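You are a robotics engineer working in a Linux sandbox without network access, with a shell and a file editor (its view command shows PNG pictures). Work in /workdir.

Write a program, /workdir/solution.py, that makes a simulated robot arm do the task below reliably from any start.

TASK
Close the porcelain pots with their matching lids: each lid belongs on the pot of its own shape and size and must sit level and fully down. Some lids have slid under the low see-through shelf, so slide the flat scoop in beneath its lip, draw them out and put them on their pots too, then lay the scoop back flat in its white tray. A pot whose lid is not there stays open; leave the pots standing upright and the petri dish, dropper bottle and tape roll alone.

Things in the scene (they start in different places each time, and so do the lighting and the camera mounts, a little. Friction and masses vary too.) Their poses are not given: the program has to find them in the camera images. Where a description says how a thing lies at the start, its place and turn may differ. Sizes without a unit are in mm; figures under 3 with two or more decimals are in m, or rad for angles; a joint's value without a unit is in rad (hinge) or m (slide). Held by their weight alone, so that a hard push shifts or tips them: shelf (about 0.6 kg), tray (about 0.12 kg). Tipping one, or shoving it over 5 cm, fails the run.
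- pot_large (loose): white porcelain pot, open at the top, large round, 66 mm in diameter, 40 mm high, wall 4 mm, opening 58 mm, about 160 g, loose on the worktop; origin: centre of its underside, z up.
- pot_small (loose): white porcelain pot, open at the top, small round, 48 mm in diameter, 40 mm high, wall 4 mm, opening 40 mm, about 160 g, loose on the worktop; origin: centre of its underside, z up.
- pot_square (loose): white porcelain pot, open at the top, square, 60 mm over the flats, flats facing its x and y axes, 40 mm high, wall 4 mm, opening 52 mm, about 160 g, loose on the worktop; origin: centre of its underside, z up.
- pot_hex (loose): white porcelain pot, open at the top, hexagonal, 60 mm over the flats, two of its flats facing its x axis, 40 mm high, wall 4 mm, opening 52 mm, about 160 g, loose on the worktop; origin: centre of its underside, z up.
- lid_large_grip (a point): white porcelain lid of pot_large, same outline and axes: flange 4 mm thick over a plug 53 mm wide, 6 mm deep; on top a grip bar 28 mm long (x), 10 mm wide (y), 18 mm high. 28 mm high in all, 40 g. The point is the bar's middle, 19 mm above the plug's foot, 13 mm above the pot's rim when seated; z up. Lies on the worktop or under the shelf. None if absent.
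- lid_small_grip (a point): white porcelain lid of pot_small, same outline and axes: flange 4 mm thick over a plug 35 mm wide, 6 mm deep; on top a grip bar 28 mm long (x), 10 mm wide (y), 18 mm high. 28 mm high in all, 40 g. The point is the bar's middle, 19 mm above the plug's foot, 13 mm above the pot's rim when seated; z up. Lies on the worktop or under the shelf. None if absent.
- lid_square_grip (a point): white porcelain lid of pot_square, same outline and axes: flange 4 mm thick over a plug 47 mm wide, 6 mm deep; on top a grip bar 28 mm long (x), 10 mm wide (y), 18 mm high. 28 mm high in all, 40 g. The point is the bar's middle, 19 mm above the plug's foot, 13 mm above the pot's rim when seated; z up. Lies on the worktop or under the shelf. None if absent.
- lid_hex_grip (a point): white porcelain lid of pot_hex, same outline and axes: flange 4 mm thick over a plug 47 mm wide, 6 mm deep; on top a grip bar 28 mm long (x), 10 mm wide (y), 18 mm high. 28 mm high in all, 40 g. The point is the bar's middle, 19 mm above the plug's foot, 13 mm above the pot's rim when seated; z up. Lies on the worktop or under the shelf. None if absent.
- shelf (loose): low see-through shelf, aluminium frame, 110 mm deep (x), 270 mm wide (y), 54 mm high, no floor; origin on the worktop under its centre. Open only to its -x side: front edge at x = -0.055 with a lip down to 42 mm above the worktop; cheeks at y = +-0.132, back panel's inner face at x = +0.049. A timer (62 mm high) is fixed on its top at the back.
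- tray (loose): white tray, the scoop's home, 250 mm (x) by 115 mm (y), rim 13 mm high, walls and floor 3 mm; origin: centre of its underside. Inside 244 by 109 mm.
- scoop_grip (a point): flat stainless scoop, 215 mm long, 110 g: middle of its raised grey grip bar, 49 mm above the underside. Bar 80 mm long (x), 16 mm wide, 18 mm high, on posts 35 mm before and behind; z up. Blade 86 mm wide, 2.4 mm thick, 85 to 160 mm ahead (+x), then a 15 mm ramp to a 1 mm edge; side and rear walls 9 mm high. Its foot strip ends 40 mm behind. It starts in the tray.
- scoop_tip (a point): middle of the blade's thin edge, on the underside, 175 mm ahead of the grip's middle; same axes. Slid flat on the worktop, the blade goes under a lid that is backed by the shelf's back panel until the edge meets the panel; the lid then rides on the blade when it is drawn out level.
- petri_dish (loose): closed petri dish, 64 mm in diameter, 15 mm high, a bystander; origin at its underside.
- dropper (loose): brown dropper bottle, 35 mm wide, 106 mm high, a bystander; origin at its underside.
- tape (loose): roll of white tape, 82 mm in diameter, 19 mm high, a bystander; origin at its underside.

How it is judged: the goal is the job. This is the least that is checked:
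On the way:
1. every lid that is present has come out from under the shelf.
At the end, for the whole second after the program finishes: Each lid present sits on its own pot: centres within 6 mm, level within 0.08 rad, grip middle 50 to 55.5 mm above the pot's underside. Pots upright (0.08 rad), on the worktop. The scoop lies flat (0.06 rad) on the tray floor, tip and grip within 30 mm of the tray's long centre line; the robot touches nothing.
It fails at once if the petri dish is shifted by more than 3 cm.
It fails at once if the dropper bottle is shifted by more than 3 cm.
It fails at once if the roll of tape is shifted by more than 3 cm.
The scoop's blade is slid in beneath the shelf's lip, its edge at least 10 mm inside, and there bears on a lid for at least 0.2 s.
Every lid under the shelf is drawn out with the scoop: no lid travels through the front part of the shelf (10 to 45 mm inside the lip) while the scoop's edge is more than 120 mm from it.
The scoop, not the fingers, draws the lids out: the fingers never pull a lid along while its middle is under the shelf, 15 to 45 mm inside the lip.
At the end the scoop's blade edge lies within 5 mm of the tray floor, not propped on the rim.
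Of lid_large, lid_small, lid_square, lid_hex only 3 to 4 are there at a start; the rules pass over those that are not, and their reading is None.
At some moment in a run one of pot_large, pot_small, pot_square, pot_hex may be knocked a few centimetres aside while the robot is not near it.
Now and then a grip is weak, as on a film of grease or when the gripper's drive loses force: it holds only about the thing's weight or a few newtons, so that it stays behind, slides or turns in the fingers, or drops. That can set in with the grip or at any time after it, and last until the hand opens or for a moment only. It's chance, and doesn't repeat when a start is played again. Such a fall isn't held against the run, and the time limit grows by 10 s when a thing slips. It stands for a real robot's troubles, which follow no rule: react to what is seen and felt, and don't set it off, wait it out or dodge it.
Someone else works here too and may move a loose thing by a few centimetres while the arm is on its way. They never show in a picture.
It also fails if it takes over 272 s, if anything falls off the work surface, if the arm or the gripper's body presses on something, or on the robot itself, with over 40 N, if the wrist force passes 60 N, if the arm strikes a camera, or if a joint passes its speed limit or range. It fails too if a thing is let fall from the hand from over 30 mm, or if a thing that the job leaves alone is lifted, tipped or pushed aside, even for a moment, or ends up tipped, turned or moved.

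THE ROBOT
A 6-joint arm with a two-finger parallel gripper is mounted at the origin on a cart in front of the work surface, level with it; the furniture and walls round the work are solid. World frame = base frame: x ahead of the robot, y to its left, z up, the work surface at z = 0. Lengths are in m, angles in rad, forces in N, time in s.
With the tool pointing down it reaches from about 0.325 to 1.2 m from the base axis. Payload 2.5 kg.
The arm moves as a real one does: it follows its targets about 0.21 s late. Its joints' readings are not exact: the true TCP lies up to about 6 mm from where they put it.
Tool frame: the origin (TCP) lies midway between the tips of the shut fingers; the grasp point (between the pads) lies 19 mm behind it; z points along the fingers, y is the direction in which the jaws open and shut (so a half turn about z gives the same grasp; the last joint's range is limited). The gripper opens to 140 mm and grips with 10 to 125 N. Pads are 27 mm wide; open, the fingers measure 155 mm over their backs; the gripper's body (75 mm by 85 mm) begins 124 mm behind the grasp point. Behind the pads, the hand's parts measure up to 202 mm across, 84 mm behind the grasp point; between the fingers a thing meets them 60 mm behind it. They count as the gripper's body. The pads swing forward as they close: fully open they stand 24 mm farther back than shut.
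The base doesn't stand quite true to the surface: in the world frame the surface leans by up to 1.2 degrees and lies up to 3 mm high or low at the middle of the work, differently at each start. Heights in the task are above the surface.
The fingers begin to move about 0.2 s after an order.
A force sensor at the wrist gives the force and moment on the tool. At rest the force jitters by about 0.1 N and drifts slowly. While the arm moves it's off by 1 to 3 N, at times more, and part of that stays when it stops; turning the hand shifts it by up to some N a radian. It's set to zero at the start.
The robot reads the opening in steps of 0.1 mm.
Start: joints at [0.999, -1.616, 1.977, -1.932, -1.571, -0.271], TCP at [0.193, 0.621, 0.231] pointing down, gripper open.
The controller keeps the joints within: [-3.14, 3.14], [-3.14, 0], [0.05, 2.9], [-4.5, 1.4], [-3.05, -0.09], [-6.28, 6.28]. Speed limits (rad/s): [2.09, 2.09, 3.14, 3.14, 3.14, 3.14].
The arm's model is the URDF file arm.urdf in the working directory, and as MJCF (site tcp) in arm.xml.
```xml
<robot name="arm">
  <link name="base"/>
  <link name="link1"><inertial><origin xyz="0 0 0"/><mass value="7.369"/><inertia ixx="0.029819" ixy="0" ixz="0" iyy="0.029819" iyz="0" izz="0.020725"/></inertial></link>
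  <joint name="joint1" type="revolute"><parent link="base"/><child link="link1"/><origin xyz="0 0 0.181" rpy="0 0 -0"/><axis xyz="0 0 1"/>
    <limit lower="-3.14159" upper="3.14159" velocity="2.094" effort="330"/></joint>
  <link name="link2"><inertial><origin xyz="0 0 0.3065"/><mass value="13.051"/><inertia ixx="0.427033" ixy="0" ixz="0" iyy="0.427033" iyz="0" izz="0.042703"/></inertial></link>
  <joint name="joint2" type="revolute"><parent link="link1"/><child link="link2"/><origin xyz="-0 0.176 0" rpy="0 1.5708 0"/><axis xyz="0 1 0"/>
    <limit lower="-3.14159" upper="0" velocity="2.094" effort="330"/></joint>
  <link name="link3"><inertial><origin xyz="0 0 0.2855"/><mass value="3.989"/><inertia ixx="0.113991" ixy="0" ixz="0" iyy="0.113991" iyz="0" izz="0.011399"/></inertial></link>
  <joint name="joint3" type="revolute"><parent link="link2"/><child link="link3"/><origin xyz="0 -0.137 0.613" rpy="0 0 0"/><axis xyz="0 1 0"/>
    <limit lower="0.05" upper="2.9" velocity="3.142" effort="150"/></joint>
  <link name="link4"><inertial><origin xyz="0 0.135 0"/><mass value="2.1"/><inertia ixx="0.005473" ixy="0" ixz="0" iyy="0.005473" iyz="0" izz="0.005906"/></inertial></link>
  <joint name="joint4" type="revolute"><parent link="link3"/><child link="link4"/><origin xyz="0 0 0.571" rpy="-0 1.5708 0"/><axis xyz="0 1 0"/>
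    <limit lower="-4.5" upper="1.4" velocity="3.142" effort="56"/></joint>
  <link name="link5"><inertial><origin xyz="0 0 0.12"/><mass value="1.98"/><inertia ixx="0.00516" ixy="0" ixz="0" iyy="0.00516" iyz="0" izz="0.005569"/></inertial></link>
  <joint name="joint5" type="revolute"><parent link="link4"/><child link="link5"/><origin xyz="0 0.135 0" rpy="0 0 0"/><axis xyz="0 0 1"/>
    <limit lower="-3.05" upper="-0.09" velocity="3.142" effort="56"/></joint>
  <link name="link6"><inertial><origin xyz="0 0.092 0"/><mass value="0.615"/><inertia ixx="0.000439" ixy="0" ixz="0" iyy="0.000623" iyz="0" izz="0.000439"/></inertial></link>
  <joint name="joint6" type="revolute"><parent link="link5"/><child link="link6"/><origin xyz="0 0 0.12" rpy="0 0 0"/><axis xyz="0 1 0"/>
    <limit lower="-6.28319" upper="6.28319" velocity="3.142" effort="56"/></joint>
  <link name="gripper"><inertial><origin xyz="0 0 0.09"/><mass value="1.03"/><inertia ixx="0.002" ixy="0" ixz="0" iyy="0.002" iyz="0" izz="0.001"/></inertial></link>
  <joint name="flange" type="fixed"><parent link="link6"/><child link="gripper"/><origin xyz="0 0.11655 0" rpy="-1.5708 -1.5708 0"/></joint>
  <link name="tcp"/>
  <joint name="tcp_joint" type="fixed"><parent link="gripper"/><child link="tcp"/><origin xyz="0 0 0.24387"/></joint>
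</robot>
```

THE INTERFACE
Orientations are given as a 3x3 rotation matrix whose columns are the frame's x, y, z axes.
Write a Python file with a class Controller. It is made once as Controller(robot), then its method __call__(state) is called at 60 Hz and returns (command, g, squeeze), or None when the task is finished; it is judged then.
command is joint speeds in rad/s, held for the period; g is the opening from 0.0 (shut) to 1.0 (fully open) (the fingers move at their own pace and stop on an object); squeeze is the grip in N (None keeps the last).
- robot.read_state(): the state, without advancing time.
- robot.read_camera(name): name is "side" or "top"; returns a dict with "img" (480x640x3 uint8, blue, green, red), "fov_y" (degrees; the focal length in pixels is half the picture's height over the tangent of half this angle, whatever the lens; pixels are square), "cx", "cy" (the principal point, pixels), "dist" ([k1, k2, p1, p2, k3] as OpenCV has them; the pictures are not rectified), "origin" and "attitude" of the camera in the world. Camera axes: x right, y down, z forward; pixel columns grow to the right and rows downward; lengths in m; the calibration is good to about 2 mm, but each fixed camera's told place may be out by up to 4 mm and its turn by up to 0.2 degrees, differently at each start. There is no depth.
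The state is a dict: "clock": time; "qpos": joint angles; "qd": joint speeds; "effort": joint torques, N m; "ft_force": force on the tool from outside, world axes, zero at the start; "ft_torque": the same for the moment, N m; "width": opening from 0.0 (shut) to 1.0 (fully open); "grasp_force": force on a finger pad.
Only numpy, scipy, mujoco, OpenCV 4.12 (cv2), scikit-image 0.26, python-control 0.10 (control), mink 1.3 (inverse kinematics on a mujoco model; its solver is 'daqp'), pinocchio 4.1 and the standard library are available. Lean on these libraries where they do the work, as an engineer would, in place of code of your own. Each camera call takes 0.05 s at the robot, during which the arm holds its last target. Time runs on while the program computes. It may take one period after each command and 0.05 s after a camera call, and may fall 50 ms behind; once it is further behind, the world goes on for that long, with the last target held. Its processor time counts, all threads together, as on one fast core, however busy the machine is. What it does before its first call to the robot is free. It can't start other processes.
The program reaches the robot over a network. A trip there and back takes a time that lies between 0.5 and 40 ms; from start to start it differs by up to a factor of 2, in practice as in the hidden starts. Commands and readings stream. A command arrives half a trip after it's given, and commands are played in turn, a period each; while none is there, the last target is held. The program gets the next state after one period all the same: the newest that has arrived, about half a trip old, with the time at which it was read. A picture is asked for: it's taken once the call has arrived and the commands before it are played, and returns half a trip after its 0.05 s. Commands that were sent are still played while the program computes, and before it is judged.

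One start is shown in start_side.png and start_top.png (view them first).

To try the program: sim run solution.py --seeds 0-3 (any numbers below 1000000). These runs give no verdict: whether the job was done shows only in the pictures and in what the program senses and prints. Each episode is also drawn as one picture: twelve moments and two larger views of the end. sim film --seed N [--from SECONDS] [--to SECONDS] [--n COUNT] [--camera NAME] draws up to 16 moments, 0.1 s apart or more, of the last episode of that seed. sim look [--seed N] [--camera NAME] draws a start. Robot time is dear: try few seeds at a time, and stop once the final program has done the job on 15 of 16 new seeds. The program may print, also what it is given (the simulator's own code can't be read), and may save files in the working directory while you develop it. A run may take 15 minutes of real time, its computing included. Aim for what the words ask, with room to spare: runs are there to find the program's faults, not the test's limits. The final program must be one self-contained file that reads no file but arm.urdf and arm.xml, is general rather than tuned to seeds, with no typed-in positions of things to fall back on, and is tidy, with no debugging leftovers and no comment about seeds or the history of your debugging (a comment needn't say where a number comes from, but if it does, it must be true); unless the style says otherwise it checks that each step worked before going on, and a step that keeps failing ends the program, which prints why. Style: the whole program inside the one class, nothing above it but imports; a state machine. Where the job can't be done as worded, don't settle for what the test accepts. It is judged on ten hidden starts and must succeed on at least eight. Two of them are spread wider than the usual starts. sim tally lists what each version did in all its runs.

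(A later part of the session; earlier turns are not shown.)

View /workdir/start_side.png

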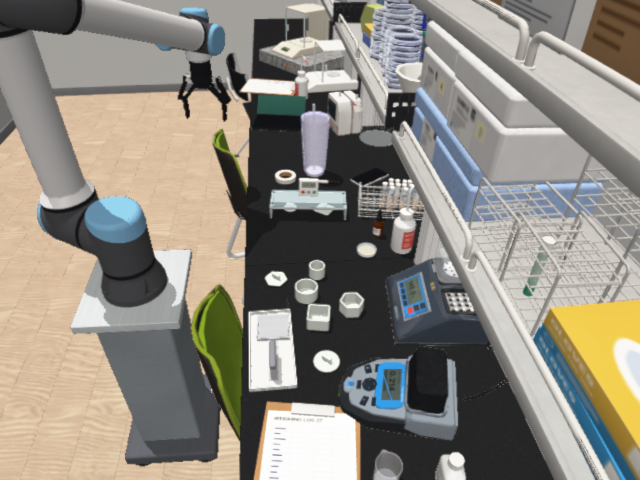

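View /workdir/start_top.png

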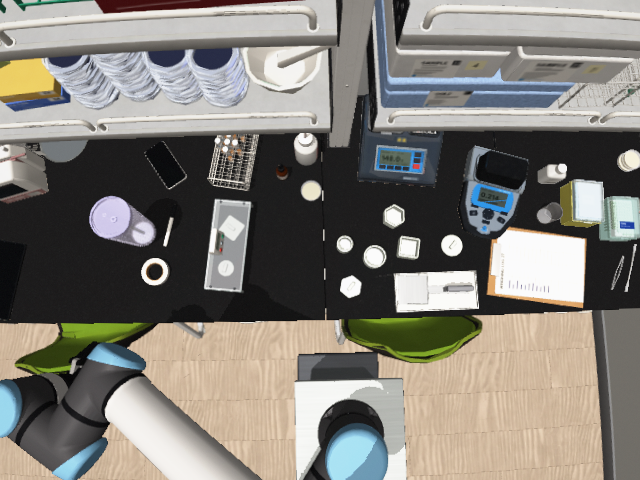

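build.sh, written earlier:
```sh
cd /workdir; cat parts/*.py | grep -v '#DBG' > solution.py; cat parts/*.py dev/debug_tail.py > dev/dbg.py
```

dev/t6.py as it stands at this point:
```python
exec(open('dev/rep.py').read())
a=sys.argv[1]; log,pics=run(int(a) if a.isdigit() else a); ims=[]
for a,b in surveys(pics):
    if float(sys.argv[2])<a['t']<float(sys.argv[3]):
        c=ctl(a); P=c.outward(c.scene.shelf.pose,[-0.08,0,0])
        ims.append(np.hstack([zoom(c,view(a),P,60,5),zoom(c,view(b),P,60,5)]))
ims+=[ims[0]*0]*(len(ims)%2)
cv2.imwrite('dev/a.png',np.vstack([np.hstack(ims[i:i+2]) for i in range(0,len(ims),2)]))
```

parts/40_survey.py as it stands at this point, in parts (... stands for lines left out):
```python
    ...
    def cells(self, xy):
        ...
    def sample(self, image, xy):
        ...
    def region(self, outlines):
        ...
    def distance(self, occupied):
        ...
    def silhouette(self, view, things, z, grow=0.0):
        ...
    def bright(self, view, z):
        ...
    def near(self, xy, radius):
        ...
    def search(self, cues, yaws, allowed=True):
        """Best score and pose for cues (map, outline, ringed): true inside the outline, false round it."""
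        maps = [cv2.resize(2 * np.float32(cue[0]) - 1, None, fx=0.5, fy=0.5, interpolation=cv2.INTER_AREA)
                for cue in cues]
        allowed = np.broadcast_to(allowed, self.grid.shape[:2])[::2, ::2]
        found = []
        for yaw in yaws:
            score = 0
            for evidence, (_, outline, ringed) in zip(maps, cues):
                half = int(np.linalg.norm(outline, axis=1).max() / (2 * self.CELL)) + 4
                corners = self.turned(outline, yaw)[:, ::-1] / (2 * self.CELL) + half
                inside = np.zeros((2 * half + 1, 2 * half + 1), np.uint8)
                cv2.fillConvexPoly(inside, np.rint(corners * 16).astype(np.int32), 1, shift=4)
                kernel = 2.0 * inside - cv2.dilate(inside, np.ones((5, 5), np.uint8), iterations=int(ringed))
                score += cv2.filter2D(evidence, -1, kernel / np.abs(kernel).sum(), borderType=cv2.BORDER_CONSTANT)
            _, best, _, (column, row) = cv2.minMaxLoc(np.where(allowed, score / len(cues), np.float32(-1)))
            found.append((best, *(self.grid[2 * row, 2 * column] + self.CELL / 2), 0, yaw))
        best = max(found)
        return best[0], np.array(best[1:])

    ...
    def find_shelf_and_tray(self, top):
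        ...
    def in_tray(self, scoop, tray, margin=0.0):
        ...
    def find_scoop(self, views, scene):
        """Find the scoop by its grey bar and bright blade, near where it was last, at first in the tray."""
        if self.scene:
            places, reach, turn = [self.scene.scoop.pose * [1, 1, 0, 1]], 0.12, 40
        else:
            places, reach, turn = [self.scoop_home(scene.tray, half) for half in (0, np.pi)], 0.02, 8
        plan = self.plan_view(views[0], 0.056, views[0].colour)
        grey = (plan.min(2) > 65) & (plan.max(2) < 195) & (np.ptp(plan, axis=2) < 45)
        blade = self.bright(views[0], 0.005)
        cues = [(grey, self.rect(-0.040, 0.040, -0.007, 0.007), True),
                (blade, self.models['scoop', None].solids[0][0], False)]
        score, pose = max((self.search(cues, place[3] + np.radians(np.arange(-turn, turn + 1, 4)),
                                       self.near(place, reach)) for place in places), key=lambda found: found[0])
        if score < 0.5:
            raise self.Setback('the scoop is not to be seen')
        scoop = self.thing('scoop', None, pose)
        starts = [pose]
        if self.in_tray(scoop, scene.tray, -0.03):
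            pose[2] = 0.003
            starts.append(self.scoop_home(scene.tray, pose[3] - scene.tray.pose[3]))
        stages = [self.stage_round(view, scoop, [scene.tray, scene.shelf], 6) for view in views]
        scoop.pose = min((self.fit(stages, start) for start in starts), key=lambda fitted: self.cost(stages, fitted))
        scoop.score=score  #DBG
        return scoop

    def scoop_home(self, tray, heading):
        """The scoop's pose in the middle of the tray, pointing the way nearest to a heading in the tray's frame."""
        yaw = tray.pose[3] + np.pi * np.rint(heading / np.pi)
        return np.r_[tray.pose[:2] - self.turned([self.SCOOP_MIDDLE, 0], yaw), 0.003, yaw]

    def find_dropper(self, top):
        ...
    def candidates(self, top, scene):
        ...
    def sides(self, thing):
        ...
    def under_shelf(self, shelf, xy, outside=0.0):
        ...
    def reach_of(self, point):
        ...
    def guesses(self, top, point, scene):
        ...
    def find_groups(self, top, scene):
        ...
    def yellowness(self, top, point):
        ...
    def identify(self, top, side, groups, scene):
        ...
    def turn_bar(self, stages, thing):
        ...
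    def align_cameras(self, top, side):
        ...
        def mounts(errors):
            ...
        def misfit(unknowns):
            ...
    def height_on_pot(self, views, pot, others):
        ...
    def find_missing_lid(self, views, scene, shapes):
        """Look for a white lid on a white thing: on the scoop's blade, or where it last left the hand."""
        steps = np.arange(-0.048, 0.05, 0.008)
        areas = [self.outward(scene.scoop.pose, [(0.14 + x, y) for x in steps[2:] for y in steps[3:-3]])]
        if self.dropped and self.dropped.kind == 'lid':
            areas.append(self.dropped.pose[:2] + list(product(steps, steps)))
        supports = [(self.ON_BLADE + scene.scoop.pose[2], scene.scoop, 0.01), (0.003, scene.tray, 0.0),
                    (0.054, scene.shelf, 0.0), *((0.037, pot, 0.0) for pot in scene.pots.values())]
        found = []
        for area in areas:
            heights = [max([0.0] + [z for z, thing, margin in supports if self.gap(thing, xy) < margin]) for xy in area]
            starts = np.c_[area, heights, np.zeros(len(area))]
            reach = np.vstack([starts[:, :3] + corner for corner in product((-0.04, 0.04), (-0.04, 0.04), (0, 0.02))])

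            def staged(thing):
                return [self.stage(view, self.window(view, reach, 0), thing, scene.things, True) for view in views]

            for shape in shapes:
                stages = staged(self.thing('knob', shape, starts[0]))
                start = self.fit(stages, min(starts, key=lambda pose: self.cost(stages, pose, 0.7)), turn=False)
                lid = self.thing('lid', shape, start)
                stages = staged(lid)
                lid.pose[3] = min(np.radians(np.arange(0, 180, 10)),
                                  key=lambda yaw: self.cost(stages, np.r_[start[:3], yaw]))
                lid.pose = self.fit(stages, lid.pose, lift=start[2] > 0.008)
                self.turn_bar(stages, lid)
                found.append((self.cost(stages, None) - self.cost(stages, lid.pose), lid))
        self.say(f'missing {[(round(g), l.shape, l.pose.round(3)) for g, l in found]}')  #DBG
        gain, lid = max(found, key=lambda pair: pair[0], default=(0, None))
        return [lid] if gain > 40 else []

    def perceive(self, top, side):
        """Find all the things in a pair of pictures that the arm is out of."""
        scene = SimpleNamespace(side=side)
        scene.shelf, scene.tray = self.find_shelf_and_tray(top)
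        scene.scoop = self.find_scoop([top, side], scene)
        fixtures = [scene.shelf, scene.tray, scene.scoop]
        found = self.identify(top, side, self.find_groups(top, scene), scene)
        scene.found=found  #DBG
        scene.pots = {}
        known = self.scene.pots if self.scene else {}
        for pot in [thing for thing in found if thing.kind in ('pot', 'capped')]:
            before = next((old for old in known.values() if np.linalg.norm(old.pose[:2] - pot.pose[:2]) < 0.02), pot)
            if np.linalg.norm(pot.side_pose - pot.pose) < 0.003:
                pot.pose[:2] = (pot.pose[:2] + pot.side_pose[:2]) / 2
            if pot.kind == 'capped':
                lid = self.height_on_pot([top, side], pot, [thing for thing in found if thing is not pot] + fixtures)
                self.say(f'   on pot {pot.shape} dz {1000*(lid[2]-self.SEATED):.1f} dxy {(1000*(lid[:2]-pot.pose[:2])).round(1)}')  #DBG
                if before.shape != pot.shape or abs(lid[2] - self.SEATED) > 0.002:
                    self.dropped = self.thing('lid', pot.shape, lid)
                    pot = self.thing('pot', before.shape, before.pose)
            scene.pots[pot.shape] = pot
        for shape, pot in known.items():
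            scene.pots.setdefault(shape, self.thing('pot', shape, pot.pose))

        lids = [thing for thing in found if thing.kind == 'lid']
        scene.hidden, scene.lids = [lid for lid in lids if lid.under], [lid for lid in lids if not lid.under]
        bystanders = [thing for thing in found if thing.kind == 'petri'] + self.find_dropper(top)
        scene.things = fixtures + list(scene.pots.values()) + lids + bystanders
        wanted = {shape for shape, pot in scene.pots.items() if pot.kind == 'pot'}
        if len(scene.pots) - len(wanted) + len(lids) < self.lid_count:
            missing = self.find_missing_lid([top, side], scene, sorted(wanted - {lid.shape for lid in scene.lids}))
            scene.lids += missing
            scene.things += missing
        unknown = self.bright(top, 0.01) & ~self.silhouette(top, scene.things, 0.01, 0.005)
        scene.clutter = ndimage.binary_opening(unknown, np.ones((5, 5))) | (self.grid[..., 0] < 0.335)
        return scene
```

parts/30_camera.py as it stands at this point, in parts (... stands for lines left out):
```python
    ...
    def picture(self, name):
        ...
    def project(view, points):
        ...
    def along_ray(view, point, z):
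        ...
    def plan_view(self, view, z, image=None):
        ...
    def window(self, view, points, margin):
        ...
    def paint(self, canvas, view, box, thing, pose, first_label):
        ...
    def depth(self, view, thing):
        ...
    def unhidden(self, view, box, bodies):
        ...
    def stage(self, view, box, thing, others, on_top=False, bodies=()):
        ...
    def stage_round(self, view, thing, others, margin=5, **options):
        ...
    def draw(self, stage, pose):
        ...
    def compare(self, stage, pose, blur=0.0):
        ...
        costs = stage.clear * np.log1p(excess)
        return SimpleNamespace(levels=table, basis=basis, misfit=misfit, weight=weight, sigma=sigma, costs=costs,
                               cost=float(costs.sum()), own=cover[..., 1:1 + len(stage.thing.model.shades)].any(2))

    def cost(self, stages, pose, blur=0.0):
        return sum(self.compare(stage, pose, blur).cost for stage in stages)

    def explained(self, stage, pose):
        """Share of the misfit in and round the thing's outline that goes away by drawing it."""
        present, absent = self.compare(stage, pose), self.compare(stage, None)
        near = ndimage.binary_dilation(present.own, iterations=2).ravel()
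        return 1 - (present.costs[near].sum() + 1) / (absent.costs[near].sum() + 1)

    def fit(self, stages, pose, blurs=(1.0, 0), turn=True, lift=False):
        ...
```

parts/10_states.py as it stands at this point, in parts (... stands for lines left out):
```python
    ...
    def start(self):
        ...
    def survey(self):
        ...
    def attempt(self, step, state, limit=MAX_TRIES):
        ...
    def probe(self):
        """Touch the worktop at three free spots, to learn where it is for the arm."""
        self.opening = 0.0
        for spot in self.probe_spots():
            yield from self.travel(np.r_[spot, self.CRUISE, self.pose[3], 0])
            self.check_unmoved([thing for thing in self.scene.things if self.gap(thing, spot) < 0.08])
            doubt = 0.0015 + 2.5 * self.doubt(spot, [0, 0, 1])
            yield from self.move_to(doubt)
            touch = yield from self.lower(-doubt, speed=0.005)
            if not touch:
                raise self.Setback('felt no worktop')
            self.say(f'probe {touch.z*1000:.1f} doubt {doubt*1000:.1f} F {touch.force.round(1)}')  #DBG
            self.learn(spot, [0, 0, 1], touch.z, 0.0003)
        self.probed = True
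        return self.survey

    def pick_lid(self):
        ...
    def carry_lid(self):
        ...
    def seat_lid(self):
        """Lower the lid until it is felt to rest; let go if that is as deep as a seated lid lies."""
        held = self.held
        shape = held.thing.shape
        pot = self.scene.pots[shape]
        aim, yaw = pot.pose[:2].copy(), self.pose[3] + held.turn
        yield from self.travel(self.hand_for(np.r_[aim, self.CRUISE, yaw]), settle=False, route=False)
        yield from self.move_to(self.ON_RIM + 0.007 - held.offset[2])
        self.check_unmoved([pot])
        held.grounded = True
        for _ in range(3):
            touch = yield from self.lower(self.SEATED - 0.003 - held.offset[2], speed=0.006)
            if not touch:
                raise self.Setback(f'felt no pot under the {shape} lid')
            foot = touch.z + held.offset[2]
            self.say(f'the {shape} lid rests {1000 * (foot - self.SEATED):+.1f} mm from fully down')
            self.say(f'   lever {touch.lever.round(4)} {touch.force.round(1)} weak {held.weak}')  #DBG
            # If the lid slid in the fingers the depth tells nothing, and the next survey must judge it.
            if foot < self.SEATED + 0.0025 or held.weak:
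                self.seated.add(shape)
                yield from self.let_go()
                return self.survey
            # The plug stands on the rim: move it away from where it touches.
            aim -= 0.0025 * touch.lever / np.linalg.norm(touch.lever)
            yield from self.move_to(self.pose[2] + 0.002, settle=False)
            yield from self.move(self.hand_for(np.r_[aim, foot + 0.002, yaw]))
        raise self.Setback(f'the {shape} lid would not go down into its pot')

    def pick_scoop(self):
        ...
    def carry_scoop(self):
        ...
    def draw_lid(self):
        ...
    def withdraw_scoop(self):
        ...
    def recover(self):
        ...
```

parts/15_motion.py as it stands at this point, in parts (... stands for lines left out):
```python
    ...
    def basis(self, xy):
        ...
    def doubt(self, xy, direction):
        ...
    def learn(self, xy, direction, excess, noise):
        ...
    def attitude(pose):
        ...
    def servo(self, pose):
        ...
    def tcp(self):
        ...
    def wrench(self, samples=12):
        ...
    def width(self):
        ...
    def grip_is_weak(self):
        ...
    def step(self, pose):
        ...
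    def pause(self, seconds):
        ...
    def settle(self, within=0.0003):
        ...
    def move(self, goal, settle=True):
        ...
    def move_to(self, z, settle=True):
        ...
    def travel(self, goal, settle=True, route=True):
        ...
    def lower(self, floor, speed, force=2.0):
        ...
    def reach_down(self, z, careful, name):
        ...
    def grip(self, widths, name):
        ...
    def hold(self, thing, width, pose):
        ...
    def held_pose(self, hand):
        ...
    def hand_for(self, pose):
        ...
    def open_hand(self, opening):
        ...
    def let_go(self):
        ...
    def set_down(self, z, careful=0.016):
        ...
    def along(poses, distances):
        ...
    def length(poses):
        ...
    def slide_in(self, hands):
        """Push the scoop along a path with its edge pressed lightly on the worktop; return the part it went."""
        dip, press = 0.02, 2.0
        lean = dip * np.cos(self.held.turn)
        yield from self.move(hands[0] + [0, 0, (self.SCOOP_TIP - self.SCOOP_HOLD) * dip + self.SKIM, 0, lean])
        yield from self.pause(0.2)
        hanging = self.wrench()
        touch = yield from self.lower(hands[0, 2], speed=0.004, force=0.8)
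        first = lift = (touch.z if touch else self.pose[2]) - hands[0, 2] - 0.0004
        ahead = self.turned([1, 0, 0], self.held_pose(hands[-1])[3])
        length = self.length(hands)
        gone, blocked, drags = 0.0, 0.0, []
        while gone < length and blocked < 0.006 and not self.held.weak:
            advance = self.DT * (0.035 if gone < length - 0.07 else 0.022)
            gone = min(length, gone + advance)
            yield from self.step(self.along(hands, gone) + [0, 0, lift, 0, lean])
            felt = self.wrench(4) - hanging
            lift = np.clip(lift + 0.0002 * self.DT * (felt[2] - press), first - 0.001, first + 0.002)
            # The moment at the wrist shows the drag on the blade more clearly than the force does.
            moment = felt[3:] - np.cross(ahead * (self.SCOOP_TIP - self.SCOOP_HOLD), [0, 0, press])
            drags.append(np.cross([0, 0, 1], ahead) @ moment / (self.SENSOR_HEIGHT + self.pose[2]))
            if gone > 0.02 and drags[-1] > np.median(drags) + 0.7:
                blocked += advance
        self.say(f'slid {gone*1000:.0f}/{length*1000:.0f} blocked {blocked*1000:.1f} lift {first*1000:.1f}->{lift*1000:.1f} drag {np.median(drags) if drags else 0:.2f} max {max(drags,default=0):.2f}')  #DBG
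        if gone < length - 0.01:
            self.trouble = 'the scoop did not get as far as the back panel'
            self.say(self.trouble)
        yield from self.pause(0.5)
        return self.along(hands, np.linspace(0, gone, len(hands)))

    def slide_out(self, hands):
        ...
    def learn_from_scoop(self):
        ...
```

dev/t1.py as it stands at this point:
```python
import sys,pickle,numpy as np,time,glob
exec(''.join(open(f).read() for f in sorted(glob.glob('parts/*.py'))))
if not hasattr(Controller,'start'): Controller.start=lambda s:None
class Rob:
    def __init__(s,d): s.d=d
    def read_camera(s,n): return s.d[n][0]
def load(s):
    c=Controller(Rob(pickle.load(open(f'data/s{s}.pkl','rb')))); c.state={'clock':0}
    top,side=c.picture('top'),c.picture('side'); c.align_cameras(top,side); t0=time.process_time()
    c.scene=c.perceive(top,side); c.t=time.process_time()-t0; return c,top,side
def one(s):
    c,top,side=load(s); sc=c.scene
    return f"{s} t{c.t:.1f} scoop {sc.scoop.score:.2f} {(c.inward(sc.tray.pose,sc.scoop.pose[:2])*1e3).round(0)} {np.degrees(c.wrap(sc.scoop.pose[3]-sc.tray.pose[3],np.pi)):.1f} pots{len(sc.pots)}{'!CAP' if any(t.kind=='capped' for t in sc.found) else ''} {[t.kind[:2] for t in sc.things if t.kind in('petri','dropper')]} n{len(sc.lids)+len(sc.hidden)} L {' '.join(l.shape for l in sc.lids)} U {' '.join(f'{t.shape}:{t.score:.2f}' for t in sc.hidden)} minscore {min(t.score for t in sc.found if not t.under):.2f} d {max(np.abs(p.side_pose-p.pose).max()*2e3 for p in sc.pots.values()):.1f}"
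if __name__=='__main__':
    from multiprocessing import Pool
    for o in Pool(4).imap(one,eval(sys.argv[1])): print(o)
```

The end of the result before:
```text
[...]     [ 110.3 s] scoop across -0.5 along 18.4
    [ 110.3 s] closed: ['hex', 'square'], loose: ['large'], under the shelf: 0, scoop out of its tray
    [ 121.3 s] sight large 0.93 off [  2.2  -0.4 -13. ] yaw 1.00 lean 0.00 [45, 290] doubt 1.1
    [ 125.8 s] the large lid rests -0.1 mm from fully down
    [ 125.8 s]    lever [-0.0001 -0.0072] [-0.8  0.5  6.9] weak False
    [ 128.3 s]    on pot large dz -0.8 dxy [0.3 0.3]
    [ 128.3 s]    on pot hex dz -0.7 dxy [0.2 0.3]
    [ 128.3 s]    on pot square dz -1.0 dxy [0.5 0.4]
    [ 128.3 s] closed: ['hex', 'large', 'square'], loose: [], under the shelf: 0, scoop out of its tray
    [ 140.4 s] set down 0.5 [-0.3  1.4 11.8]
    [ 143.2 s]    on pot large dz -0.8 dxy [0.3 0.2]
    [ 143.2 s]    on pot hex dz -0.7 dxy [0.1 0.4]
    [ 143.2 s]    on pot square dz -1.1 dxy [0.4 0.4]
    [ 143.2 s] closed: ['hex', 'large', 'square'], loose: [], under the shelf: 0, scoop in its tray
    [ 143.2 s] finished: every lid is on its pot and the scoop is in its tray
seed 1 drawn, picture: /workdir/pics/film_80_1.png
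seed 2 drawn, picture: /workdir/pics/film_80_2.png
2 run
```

```bash
cd /workdir; cat > dev/t7.py <<'E'
exec(open('dev/rep.py').read())
log,pics=run(1); ims=[]
for a,b in surveys(pics):
  if 100<a['t']<140:
    c=ctl(a); top=view(a); plan=c.plan_view(top,0.056,top.colour)
    grey = (plan.min(2) > 65) & (plan.max(2) < 195) & (np.ptp(plan, axis=2) < 45)
    ims.append(cv2.resize(np.hstack([plan[:,230:],np.dstack([grey*255]*3).astype(np.uint8)[:,230:]]),None,fx=2,fy=2))
cv2.imwrite('dev/a.png',np.vstack(ims))
E
python dev/t7.py
```

View /workdir/dev/a.png

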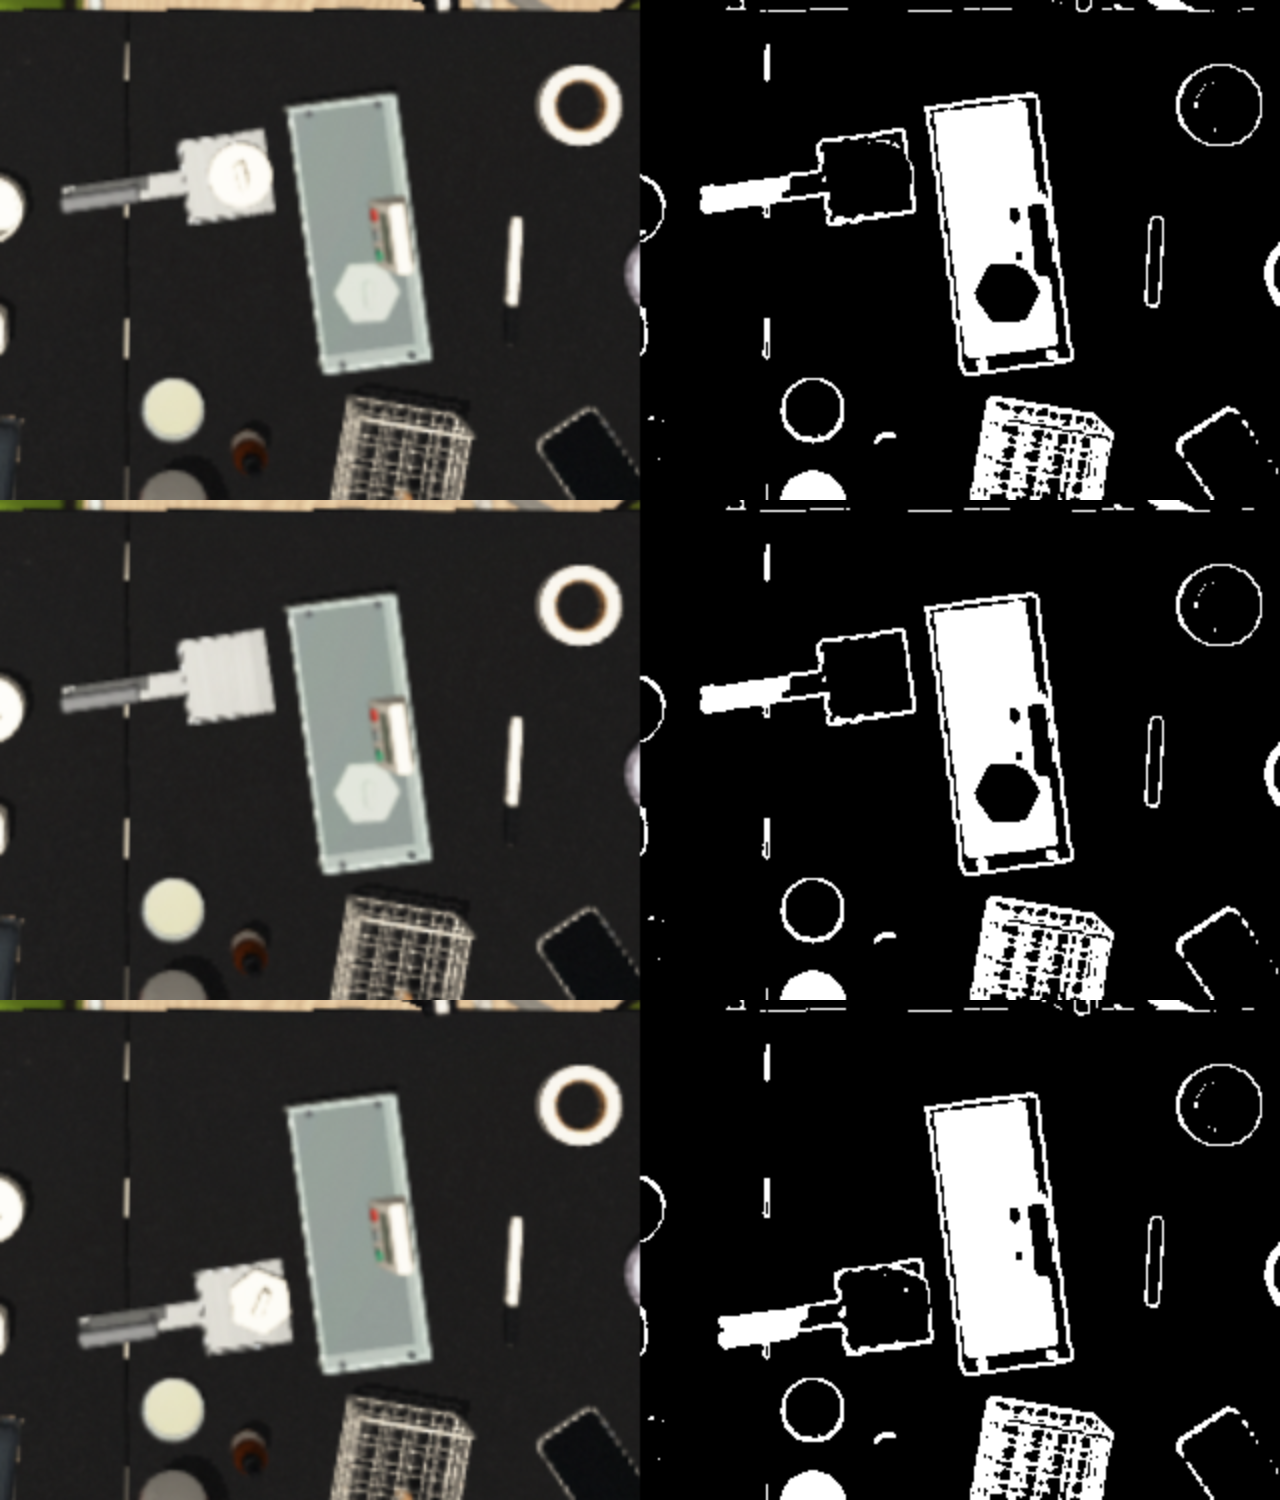

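```bash
cd /workdir; cat > dev/ed.py <<'E'
def sub(f,a,b):
    s=open('/workdir/parts/'+f).read(); assert a in s,(f,a); open('/workdir/parts/'+f,'w').write(s.replace(a,b))
def cut(f,a,b,new):
    s=open('/workdir/parts/'+f).read(); i=s.index(a); j=s.index(b,i) if b else len(s); open('/workdir/parts/'+f,'w').write(s[:i]+new+s[j:])
h,st,m,p,mo,k,v,c='00_head.py 10_states.py 15_motion.py 17_plan.py 20_models.py 30_camera.py 40_survey.py 45_checks.py'.split()
E
python - <<'E'
exec(open('/workdir/dev/ed.py').read())
sub(v,'''                kernel = 2.0 * inside - cv2.dilate(inside, np.ones((5, 5), np.uint8), iterations=int(ringed))
''','''                ring = cv2.dilate(inside, np.ones((5, 5), np.uint8)) - inside
                kernel = inside / inside.sum() - 0.35 * ringed * ring / ring.sum()
''')
cut(v,"        blade = self.bright(views[0], 0.005)","    def scoop_home",'''        steel = self.bright(views[0], 0.005) & ~self.silhouette(views[0], [scene.shelf], 0.005)
        cues = [(grey, self.rect(-0.040, 0.040, -0.007, 0.007), True),
                (steel, self.rect(0.060, 0.085, -0.008, 0.008), False),
                (steel, self.rect(0.085, 0.175, -0.043, 0.043), False)]
        found = [self.search(cues, place[3] + np.radians(np.arange(-turn, turn + 1, 4)), self.near(place, reach))
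                 for place in places]
        best = int(np.argmax([score for score, _ in found]))
        fits = []
        for start in (found[best][1], places[best]):
            scoop = self.thing('scoop', None, start)
            scoop.pose[2] = 0.003 * self.in_tray(scoop, scene.tray, -0.03)
            stages = [self.stage_round(view, scoop, [scene.tray, scene.shelf], 6) for view in views]
            scoop.pose = self.fit(stages, scoop.pose)
            fits.append((self.gain(stages, scoop.pose), scoop))
        gain, scoop = max(fits, key=lambda fit: fit[0])
        scoop.score=(round(found[best][0],2),[round(f[0]) for f in fits])  #DBG
        if gain < 100:
            raise self.Setback('the scoop is not to be seen')
        return scoop

''')
sub(v,"(self.cost(stages, None) - self.cost(stages, lid.pose), lid)","(self.gain(stages, lid.pose), lid)")
sub(v,"return [lid] if gain > 40 else []","return [lid] if gain > 70 else []")
sub(v,"""        unknown = self.bright(top, 0.01)""","""        else:
            self.dropped = None
        unknown = self.bright(top, 0.01)""")
sub(v,"                self.say(f'   on pot","                if pot.shape not in known or known[pot.shape].kind=='pot' or abs(lid[2]-self.SEATED)>.0012: self.say(f'   on pot")
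sub(v,"l.pose.round(3))","l.pose.round(3).tolist())")
sub(k,"    def explained(",'''    def gain(self, stages, pose):
        """How much misfit goes away by drawing the thing."""
        return self.cost(stages, None) - self.cost(stages, pose)

    def explained(''')
sub(st,"speed=0.005","speed=0.004")
sub(st,"            self.say(f'   lever","            if foot>self.SEATED+.0025: self.say(f'   lever")
E
sed -i 's/scoop {sc.scoop.score:.2f}/scoop {sc.scoop.score}/' dev/t1.py; sh dev/build.sh;  OMP_NUM_THREADS=1 python dev/t1.py "range(72)" | cut -c1-95 | awk 'NR%2==1{a=$0;next}{print a " ## " $0}' | sed "s/\['pe', 'dr'\]//g; s/np.float//g"
```

```bash
cd /workdir; time sim run dev/dbg.py --seeds 3-6 | grep -v 'probe\|closed: '
```

```text
0 t1.4 scoop (0.93, [1843, 1835]) [68. -4.] -1.6 pots4  n4 L hex large U small:0.99 ## 1 t1.3 scoop (0.93, [2230, 2221]) [67.  3.] -0.6 pots4  n4 L square small U large:0
2 t1.2 scoop (0.95, [1747, 1744]) [-72.   1.] -1.1 pots4  n3 L hex U square:0.97 la ## 3 t1.3 scoop (0.95, [2191, 2208]) [63.  6.] 0.6 pots4  n4 L square small U large:0.
4 t1.2 scoop (0.93, [1732, 1753]) [62. -1.] -0.5 pots4  n3 L small U square:0.94 he ## 5 t1.1 scoop (0.93, [1593, 1596]) [-75.   5.] -0.9 pots4  n3 L square small U hex:0
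6 t1.2 scoop (0.95, [1419, 1420]) [65.  3.] 0.9 pots4  n4 L small large U hex:0.97  ## 7 t1.2 scoop (0.95, [2585, 2584]) [63.  0.] -0.7 pots4  n4 L small hex U square:0.9
8 t1.0 scoop (0.93, [1258, 1263]) [74.  2.] -0.3 pots4  n3 L large U small:0.98 squ ## 9 t1.1 scoop (0.89, [1627, 1647]) [74. -2.] -2.8 pots4  n3 L square small U large:0
10 t1.1 scoop (0.96, [2118, 2142]) [68. -4.] -0.1 pots4  n3 L large hex U small:0.9 ## 11 t1.1 scoop (0.91, [1416, 1413]) [64. -2.] 0.8 pots4  n3 L hex small U large:0.98
12 t1.1 scoop (0.93, [1757, 1750]) [62. -3.] 0.9 pots4  n4 L large small U hex:0.98 ## 13 t1.1 scoop (0.95, [1775, 1780]) [-61.   5.] 1.9 pots4  n4 L hex small U square:0
14 t1.1 scoop (0.87, [2376, 2364]) [68.  2.] -1.0 pots4  n4 L large small U hex:0.9 ## 15 t1.1 scoop (0.92, [1288, 1289]) [68. -5.] 2.0 pots4  n3 L large small U hex:0.95
16 t1.1 scoop (0.92, [1620, 1629]) [74. -5.] 0.8 pots4  n4 L hex small U square:0.9 ## 17 t1.1 scoop (0.92, [2353, 2370]) [64.  3.] -0.4 pots4  n4 L small large U square:
18 t1.0 scoop (0.96, [2149, 2150]) [68.  6.] 2.0 pots4  n3 L square U large:0.99 sm ## 19 t1.0 scoop (0.92, [2256, 2253]) [71. -4.] 0.2 pots4  n3 L square U small:0.98 la
20 t1.3 scoop (0.9, [1629, 1593]) [62.  6.] -3.4 pots4  n4 L hex large U small:0.98 ## 21 t1.2 scoop (0.93, [2349, 2358]) [-61.   2.] 1.0 pots4  n3 L hex large U square:0
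22 t1.2 scoop (0.93, [1406, 1406]) [74.  1.] -1.5 pots4  n3 L small U large:0.98 sq ## 23 t1.2 scoop (0.94, [1339, 1335]) [68.  0.] -1.0 pots4  n3 L square small U hex:0.
24 t1.3 scoop (0.81, [1148, 1145]) [-63.   5.] -0.6 pots4  n3 L hex large U square: ## 25 t1.3 scoop (0.92, [1210, 1203]) [67.  2.] 2.6 pots4  n3 L large small U square:0
26 t1.3 scoop (0.94, [2367, 2364]) [67.  7.] 0.5 pots4  n4 L large hex U square:0.9 ## 27 t1.2 scoop (0.92, [1345, 1357]) [70. -7.] -1.7 pots4  n3 L large U small:0.99 he
28 t1.1 scoop (0.9, [1504, 1507]) [67. -5.] 0.6 pots4  n3 L large U small:0.98 hex: ## 29 t1.1 scoop (0.91, [1741, 1749]) [74.  4.] 1.1 pots4  n3 L hex square U small:0.9
30 t1.1 scoop (0.93, [1875, 1902]) [69. -2.] 0.7 pots4  n4 L hex small U large:0.98 ## 31 t1.0 scoop (0.86, [1392, 1400]) [60. -1.] 0.8 pots4  n3 L hex square U small:0.9
32 t1.1 scoop (0.93, [1633, 1633]) [63.  2.] 0.6 pots4  n3 L hex square U small:0.9 ## 33 t1.1 scoop (0.92, [2282, 2297]) [71.  1.] -1.5 pots4  n3 L large small U hex:0.9
34 t1.3 scoop (0.95, [2018, 2053]) [67. -6.] 0.6 pots4  n4 L large small U square:0 ## 35 t1.1 scoop (0.95, [2344, 2349]) [63. -2.] -0.4 pots4  n3 L large U hex:0.98 smal
36 t1.1 scoop (0.94, [1848, 1842]) [71.  3.] -0.6 pots4  n4 L square hex U small:0. ## 37 t1.2 scoop (0.95, [2575, 2575]) [-73.  -5.] 1.1 pots4  n4 L hex small U square:0
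38 t1.1 scoop (0.94, [1689, 1690]) [69.  0.] -1.7 pots4  n3 L small U square:0.97 h ## 39 t1.2 scoop (0.97, [1592, 1606]) [60.  0.] 1.8 pots4  n4 L square small U large:0
40 t1.3 scoop (0.94, [2162, 2158]) [67. -2.] -1.5 pots4  n3 L square large U hex:0. ## 41 t1.3 scoop (0.92, [2273, 2284]) [70. -1.] 1.8 pots4  n4 L square small U hex:0.9
42 t1.3 scoop (0.9, [1988, 1993]) [74. -0.] 1.8 pots4  n4 L hex square U small:0.98 ## 43 t1.2 scoop (0.83, [2183, 2192]) [69.  3.] 2.5 pots4  n3 L hex large U square:0.9
44 t1.3 scoop (0.92, [1426, 1421]) [65. -2.] 0.3 pots4  n4 L small large U hex:0.98 ## 45 t1.4 scoop (0.92, [2042, 2038]) [71. -3.] 2.3 pots4  n4 L large hex U small:0.98
46 t1.3 scoop (0.91, [1965, 1994]) [67. -1.] 0.7 pots4  n4 L large square U small:0 ## 47 t1.2 scoop (0.94, [1714, 1707]) [68.  4.] 1.5 pots4  n3 L small U hex:0.98 large
48 t1.2 scoop (0.93, [1919, 1915]) [64.  2.] -2.6 pots4  n4 L hex large U small:0.9 ## 49 t1.4 scoop (0.91, [2064, 2068]) [67.  8.] 1.6 pots4  n3 L hex square U large:0.9
50 t1.3 scoop (0.96, [1390, 1393]) [71.  4.] 0.5 pots4  n3 L large U small:0.97 hex ## 51 t1.3 scoop (0.93, [1795, 1777]) [69.  2.] 2.0 pots4  n3 L hex large U small:0.96
52 t1.3 scoop (0.95, [1438, 1445]) [-73.   4.] 1.1 pots4  n4 L large hex U small:0. ## 53 t1.4 scoop (0.92, [2397, 2414]) [60. -5.] -1.4 pots4  n4 L square small U hex:0.
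54 t1.3 scoop (0.95, [1584, 1588]) [61. -6.] 1.0 pots4  n3 L large small U square:0 ## 55 t1.3 scoop (0.9, [1930, 1944]) [74. -2.] -0.4 pots4  n3 L large small U square:0
56 t1.3 scoop (0.92, [1849, 1925]) [60. -3.] -1.2 pots4  n3 L hex square small U  m ## 57 t1.2 scoop (0.92, [2098, 2097]) [70.  4.] 0.8 pots4  n3 L small U large:0.99 hex
58 t1.3 scoop (0.95, [1979, 1990]) [67. -3.] -0.5 pots4  n4 L hex small U large:0.9 ## 59 t1.1 scoop (0.91, [1696, 1701]) [73. -4.] 1.2 pots4  n3 L hex U large:0.96 small
60 t1.3 scoop (0.94, [2141, 2126]) [71. -1.] -3.6 pots4  n3 L large small U square: ## 61 t1.3 scoop (0.93, [1533, 1541]) [72. -2.] 0.7 pots4  n4 L hex large U square:0.9
62 t1.2 scoop (0.95, [1276, 1270]) [64.  5.] -1.6 pots4  n3 L large U hex:0.96 squa ## 63 t1.2 scoop (0.91, [2427, 2478]) [69. -8.] -0.5 pots4  n3 L square U hex:0.98 lar
64 t1.2 scoop (0.92, [1272, 1275]) [73.  5.] -0.0 pots4  n3 L small U hex:0.96 squa ## 65 t1.2 scoop (0.94, [1894, 1894]) [-73.  -6.] -1.7 pots4  n3 L square small U larg
66 t1.3 scoop (0.94, [1856, 1861]) [66. -2.] 1.3 pots4  n3 L hex small U large:0.79 ## 67 t1.3 scoop (0.94, [1460, 1466]) [75. -6.] -3.0 pots4  n3 L hex U small:0.98 larg
68 t1.3 scoop (0.94, [1201, 1207]) [66.  3.] 1.6 pots4  n3 L hex U large:0.98 squar ## 69 t1.3 scoop (0.94, [1859, 1860]) [75. -0.] 1.6 pots4  n3 L large small U hex:0.88
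70 t1.4 scoop (0.95, [1411, 1433]) [-65.  -5.] -1.1 pots4  n4 L small hex U large:0 ## 71 t1.3 scoop (0.96, [1700, 1712]) [66.  5.] -1.0 pots4  n3 L square U large:0.98 s
```

```text
seed 3: ran (174.85 s, 17.62 s of it while the program computed)
  peaks (forces smoothed over 0.04 s; joint_speed as a share of its limit): {'wrist_N': 12.79, 'joint_speed': 0.79}; upsets: ['lid_square was moved 25 mm at 15.7 s', 'pot_hex knocked at 37.8 s']
  printed:
    [  17.4 s] ncc tray 0.84 max 0.84 at [0 0] vis 0.95
    [  17.4 s] hidden lid
    [  32.1 s] sight square 0.95 off [ -0.5  -0.7 -13. ] yaw 0.60 lean 0.00 [52, 139, 131, 233] doubt 6.1
    [  32.1 s] ncc pot 0.91 max 0.93 at [1 0] vis 0.97
    [  36.2 s] the square lid rests +0.2 mm from fully down
    [  38.6 s]    on pot square dz -0.1 dxy [0.2 0. ]
    [  48.3 s] sight small 0.94 off [ -3.6  -2.1 -15.3] yaw 0.00 lean -0.17 [76, 86, 28] doubt 3.5
    [  52.5 s] the small lid rests +0.3 mm from fully down
    [  54.7 s]    on pot small dz -0.6 dxy [0.4 0.4]
    [  59.0 s] ncc scoop 0.50 max 0.50 at [-1  0] vis 0.55
    [  59.0 s] setback: the scoop is no longer where it was
    [  71.8 s] hidden lid
    [  75.3 s] set down -0.0 [-3.8  0.1 16. ]
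    [  77.0 s] scoop across -1.5 along 22.4
    [  91.4 s] slid 151/151 blocked 0.0 lift 2.8->2.9 drag 0.50 max 0.81
    [  95.6 s] set down 0.2 [-2.2  0.6 13.2]
    [  97.4 s] missing [(334, 'hex', [0.472, 0.248, 0.002, 1.645]), (325, 'large', [0.472, 0.246, 0.002, 4.63])]
    [  97.4 s] scoop across -0.2 along 19.3
    [ 103.8 s] the grip on the hex lid is weak; gripping anew
    [ 107.4 s] sight hex 0.96 off [  1.4  -1.5 -13. ] yaw 1.40 lean 0.00 [46, 68] doubt 0.8
    [ 111.6 s] the hex lid rests -0.3 mm from fully down
    [ 113.6 s]    on pot hex dz -2.4 dxy [0.  1.1]
    [ 113.6 s] missing [(22, 'hex', [0.467, 0.219, 0.002, 2.893]), (24, 'large', [0.468, 0.216, 0.002, 2.348]), (203, 'hex', [0.433, -0.037, 0.032, 1.416]), (11, 'large', [0.433, -0.037, 0.031, 1.447])]
    [ 121.5 s] setback: the hex lid lay askew on something, so it is set down level first
    [ 126.2 s] set down -2.2 [-3.9  1.  16.4]
    [ 136.5 s] sight hex 0.96 off [ -1.9  -1.  -13. ] yaw 1.40 lean 0.00 [44, 70] doubt 0.6
    [ 140.7 s] the hex lid rests +0.0 mm from fully down
    [ 142.7 s]    on pot hex dz -2.1 dxy [0.  1.3]
    [ 142.7 s] missing [(23, 'hex', [0.465, 0.22, 0.002, -0.025]), (24, 'large', [0.469, 0.216, 0.002, 0.838]), (214, 'hex', [0.433, -0.037, 0.032, 1.419]), (24, 'large', [0.433, -0.037, 0.031, 1.554])]
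    [ 150.3 s] setback: the hex lid lay askew on something, so it is set down level first
    [ 154.9 s] set down -2.1 [-4.   1.1 15.4]
    [ 165.1 s] sight hex 0.96 off [ -1.8  -0.7 -13. ] yaw 1.40 lean 0.00 [45, 70] doubt 0.5
    [ 169.3 s] the hex lid rests +0.0 mm from fully down
    [ 171.4 s]    on pot hex dz -2.1 dxy [-0.   1.2]
    [ 171.4 s] missing [(23, 'hex', [0.465, 0.22, 0.002, -0.11]), (24, 'large', [0.467, 0.216, 0.002, 2.431]), (213, 'hex', [0.433, -0.037, 0.032, 1.42]), (11, 'large', [0.433, -0.037, 0.031, 1.473])]
    [ 171.4 s] giving up after 5 tries at placing the hex lid; last trouble: the hex lid lay askew on something, so it is set down level first
seed 4: ran (155.99 s, 11.45 s of it while the program computed)
  peaks (forces smoothed over 0.04 s; joint_speed as a share of its limit): {'wrist_N': 12.83, 'joint_speed': 0.73}
  printed:
    [  32.7 s] sight small 0.97 off [ -0.9   5.4 -13. ] yaw 1.22 lean 0.00 [50, 41, 5, 57] doubt 6.0
    [  36.8 s] the small lid rests -0.1 mm from fully down
    [  39.0 s]    on pot small dz -0.3 dxy [0.2 0.1]
    [  42.5 s] ncc scoop 0.80 max 0.80 at [0 0] vis 0.59
    [  52.4 s] set down 0.2 [-2.2  1.  14.3]
    [  54.2 s] scoop across -0.3 along 20.1
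    [  67.8 s] slid 126/126 blocked 0.0 lift 2.8->2.8 drag 0.48 max 0.83
    [  71.7 s] set down 0.2 [-2.   0.8 12.8]
    [  73.5 s] missing [(284, 'hex', [0.458, 0.176, 0.002, 1.463]), (262, 'large', [0.457, 0.175, 0.002, 1.443]), (364, 'square', [0.457, 0.176, 0.002, 1.454])]
    [  73.5 s] scoop across -0.3 along 19.3
    [  82.7 s] sight square 0.95 off [  1.7   0.  -13. ] yaw 0.87 lean 0.00 [140, 138, 28] doubt 2.0
    [  86.8 s] the square lid rests -0.2 mm from fully down
    [  89.3 s]    on pot square dz -0.4 dxy [-0.1  0.3]
    [ 101.3 s] set down 0.3 [-1.9  0.8 11. ]
    [ 103.4 s] scoop across 0.0 along 20.0
    [ 117.8 s] slid 155/155 blocked 0.0 lift 2.7->3.0 drag 0.45 max 0.76
    [ 122.1 s] set down 0.2 [-1.7  1.1 10.8]
    [ 124.3 s] missing [(315, 'hex', [0.596, 0.147, 0.002, 1.789]), (292, 'large', [0.596, 0.146, 0.002, 1.739])]
    [ 124.3 s] scoop across 0.2 along 19.7
    [ 133.0 s] sight hex 0.97 off [ -0.2  -0.3 -13. ] yaw 1.68 lean 0.00 [19, 39] doubt 0.5
    [ 137.2 s] the hex lid rests -0.2 mm from fully down
    [ 139.1 s]    on pot hex dz -0.1 dxy [0.1 0.2]
    [ 151.2 s] set down 0.2 [-1.1  1.7 12.2]
    [ 153.8 s] finished: every lid is on its pot and the scoop is in its tray
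seed 5: ran (138.79 s, 9.67 s of it while the program computed)
  peaks (forces smoothed over 0.04 s; joint_speed as a share of its limit): {'wrist_N': 14.04, 'joint_speed': 0.78}; upsets: ['pot_hex knocked at 56.1 s']
  printed:
    [  32.5 s] sight square 0.94 off [ -0.3   1.4 -13. ] yaw 1.82 lean 0.00 [447, 323, 95, 569] doubt 6.3
    [  36.9 s] the square lid rests +0.3 mm from fully down
    [  39.6 s]    on pot square dz -0.6 dxy [0.3 0.4]
    [  49.0 s] sight small 0.93 off [ -3.3   3.3 -14.2] yaw 0.35 lean -0.09 [187, 166, 68] doubt 6.0
    [  53.1 s] the small lid rests -0.1 mm from fully down
    [  55.6 s]    on pot small dz -0.5 dxy [0.2 0.2]
    [  59.3 s] ncc scoop 0.84 max 0.84 at [0 0] vis 0.60
    [  65.3 s] ncc pot 0.13 max 0.98 at [8 8] vis 1.00
    [  65.3 s] setback: the pot is no longer where it was
    [  70.2 s] set down 0.3 [-1.2  2.2 13.2]
    [  76.3 s] ncc scoop 0.84 max 0.84 at [0 0] vis 0.60
    [  85.7 s] set down 0.2 [-2.6  0.2 13.3]
    [  87.7 s] scoop across -2.3 along 21.6
    [ 101.3 s] slid 126/126 blocked 0.0 lift 2.8->2.9 drag 0.56 max 0.81
    [ 105.1 s] set down 0.2 [-1.7  0.8 12.4]
    [ 107.1 s] missing [(315, 'hex', [0.573, 0.175, 0.002, 0.465]), (289, 'large', [0.573, 0.174, 0.002, 0.423])]
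    [ 107.1 s] scoop across -0.6 along 19.9
    [ 115.2 s] sight hex 0.95 off [  1.   -0.1 -13. ] yaw 0.60 lean 0.00 [91, 176] doubt 1.0
    [ 119.4 s] the hex lid rests -0.3 mm from fully down
    [ 121.6 s]    on pot hex dz -0.5 dxy [0.1 0.2]
    [ 133.8 s] set down 0.3 [-1.4  2.5 13.5]
    [ 136.5 s] finished: every lid is on its pot and the scoop is in its tray
seed 6: ran (172.01 s, 12.53 s of it while the program computed)
  peaks (forces smoothed over 0.04 s; joint_speed as a share of its limit): {'wrist_N': 11.37, 'joint_speed': 0.77}; upsets: ['pot_large knocked at 19.8 s']
  printed:
    [  16.1 s] ncc scoop 0.81 max 0.81 at [0 0] vis 0.85
    [  32.1 s] sight small 0.96 off [  0.8   2.6 -13. ] yaw 0.17 lean 0.00 [153, 25, 163, 135] doubt 6.1
    [  36.2 s] the small lid rests +0.2 mm from fully down
    [  38.6 s]    on pot small dz -0.1 dxy [-0.  0.]
    [  47.2 s] setback: the grip on the lid went weak
    [  50.2 s] set down 3.5 [-1.4  0.9 10.2]
    [  61.0 s] sight large 0.96 off [ -0.3   0.8 -13. ] yaw 0.87 lean 0.00 [23, 144, 65] doubt 4.1
    [  65.1 s] the large lid rests +0.2 mm from fully down
    [  67.1 s]    on pot large dz 0.1 dxy [ 0. -0.]
    [  80.5 s] set down 0.1 [-2.6  0.7 13.6]
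    [  82.3 s] scoop across 0.5 along 19.5
    [  95.9 s] slid 126/126 blocked 0.0 lift 2.7->2.7 drag 0.47 max 0.79
    [  99.7 s] set down 0.2 [-1.2  0.1 11.6]
    [ 101.5 s] missing [(305, 'hex', [0.485, 0.236, 0.002, 2.578]), (183, 'square', [0.487, 0.235, 0.002, 2.688])]
    [ 101.5 s] scoop across -0.2 along 19.6
    [ 110.7 s] sight hex 0.97 off [ -0.8  -0.4 -13. ] yaw 2.20 lean 0.00 [175, 40] doubt 1.5
    [ 114.9 s] the hex lid rests -0.3 mm from fully down
    [ 117.3 s]    on pot hex dz -0.7 dxy [0.2 0.4]
    [ 132.0 s] slid 159/159 blocked 0.0 lift 3.1->2.9 drag 0.59 max 0.88
    [ 136.2 s] set down 0.2 [-1.6 -0.5 11.4]
    [ 138.1 s] missing [(499, 'square', [0.589, 0.22, 0.002, 2.694])]
    [ 138.1 s] scoop across 0.3 along 19.6
    [ 147.9 s] sight square 0.95 off [ -0.3  -1.1 -13. ] yaw 1.85 lean 0.00 [37] doubt 1.0
    [ 152.2 s] the square lid rests -0.2 mm from fully down
    [ 154.8 s]    on pot square dz -0.9 dxy [0.3 0.3]
    [ 167.0 s] set down 0.5 [-0.6  2.4 11.1]
    [ 169.8 s] finished: every lid is on its pot and the scoop is in its tray
seed 3 drawn, picture: /workdir/pics/film_84_3.png
seed 4 drawn, picture: /workdir/pics/film_84_4.png
seed 5 drawn, picture: /workdir/pics/film_84_5.png
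seed 6 drawn, picture: /workdir/pics/film_84_6.png
4 run

real	4m59.120s
user	0m0.042s
sys	0m0.009s
```

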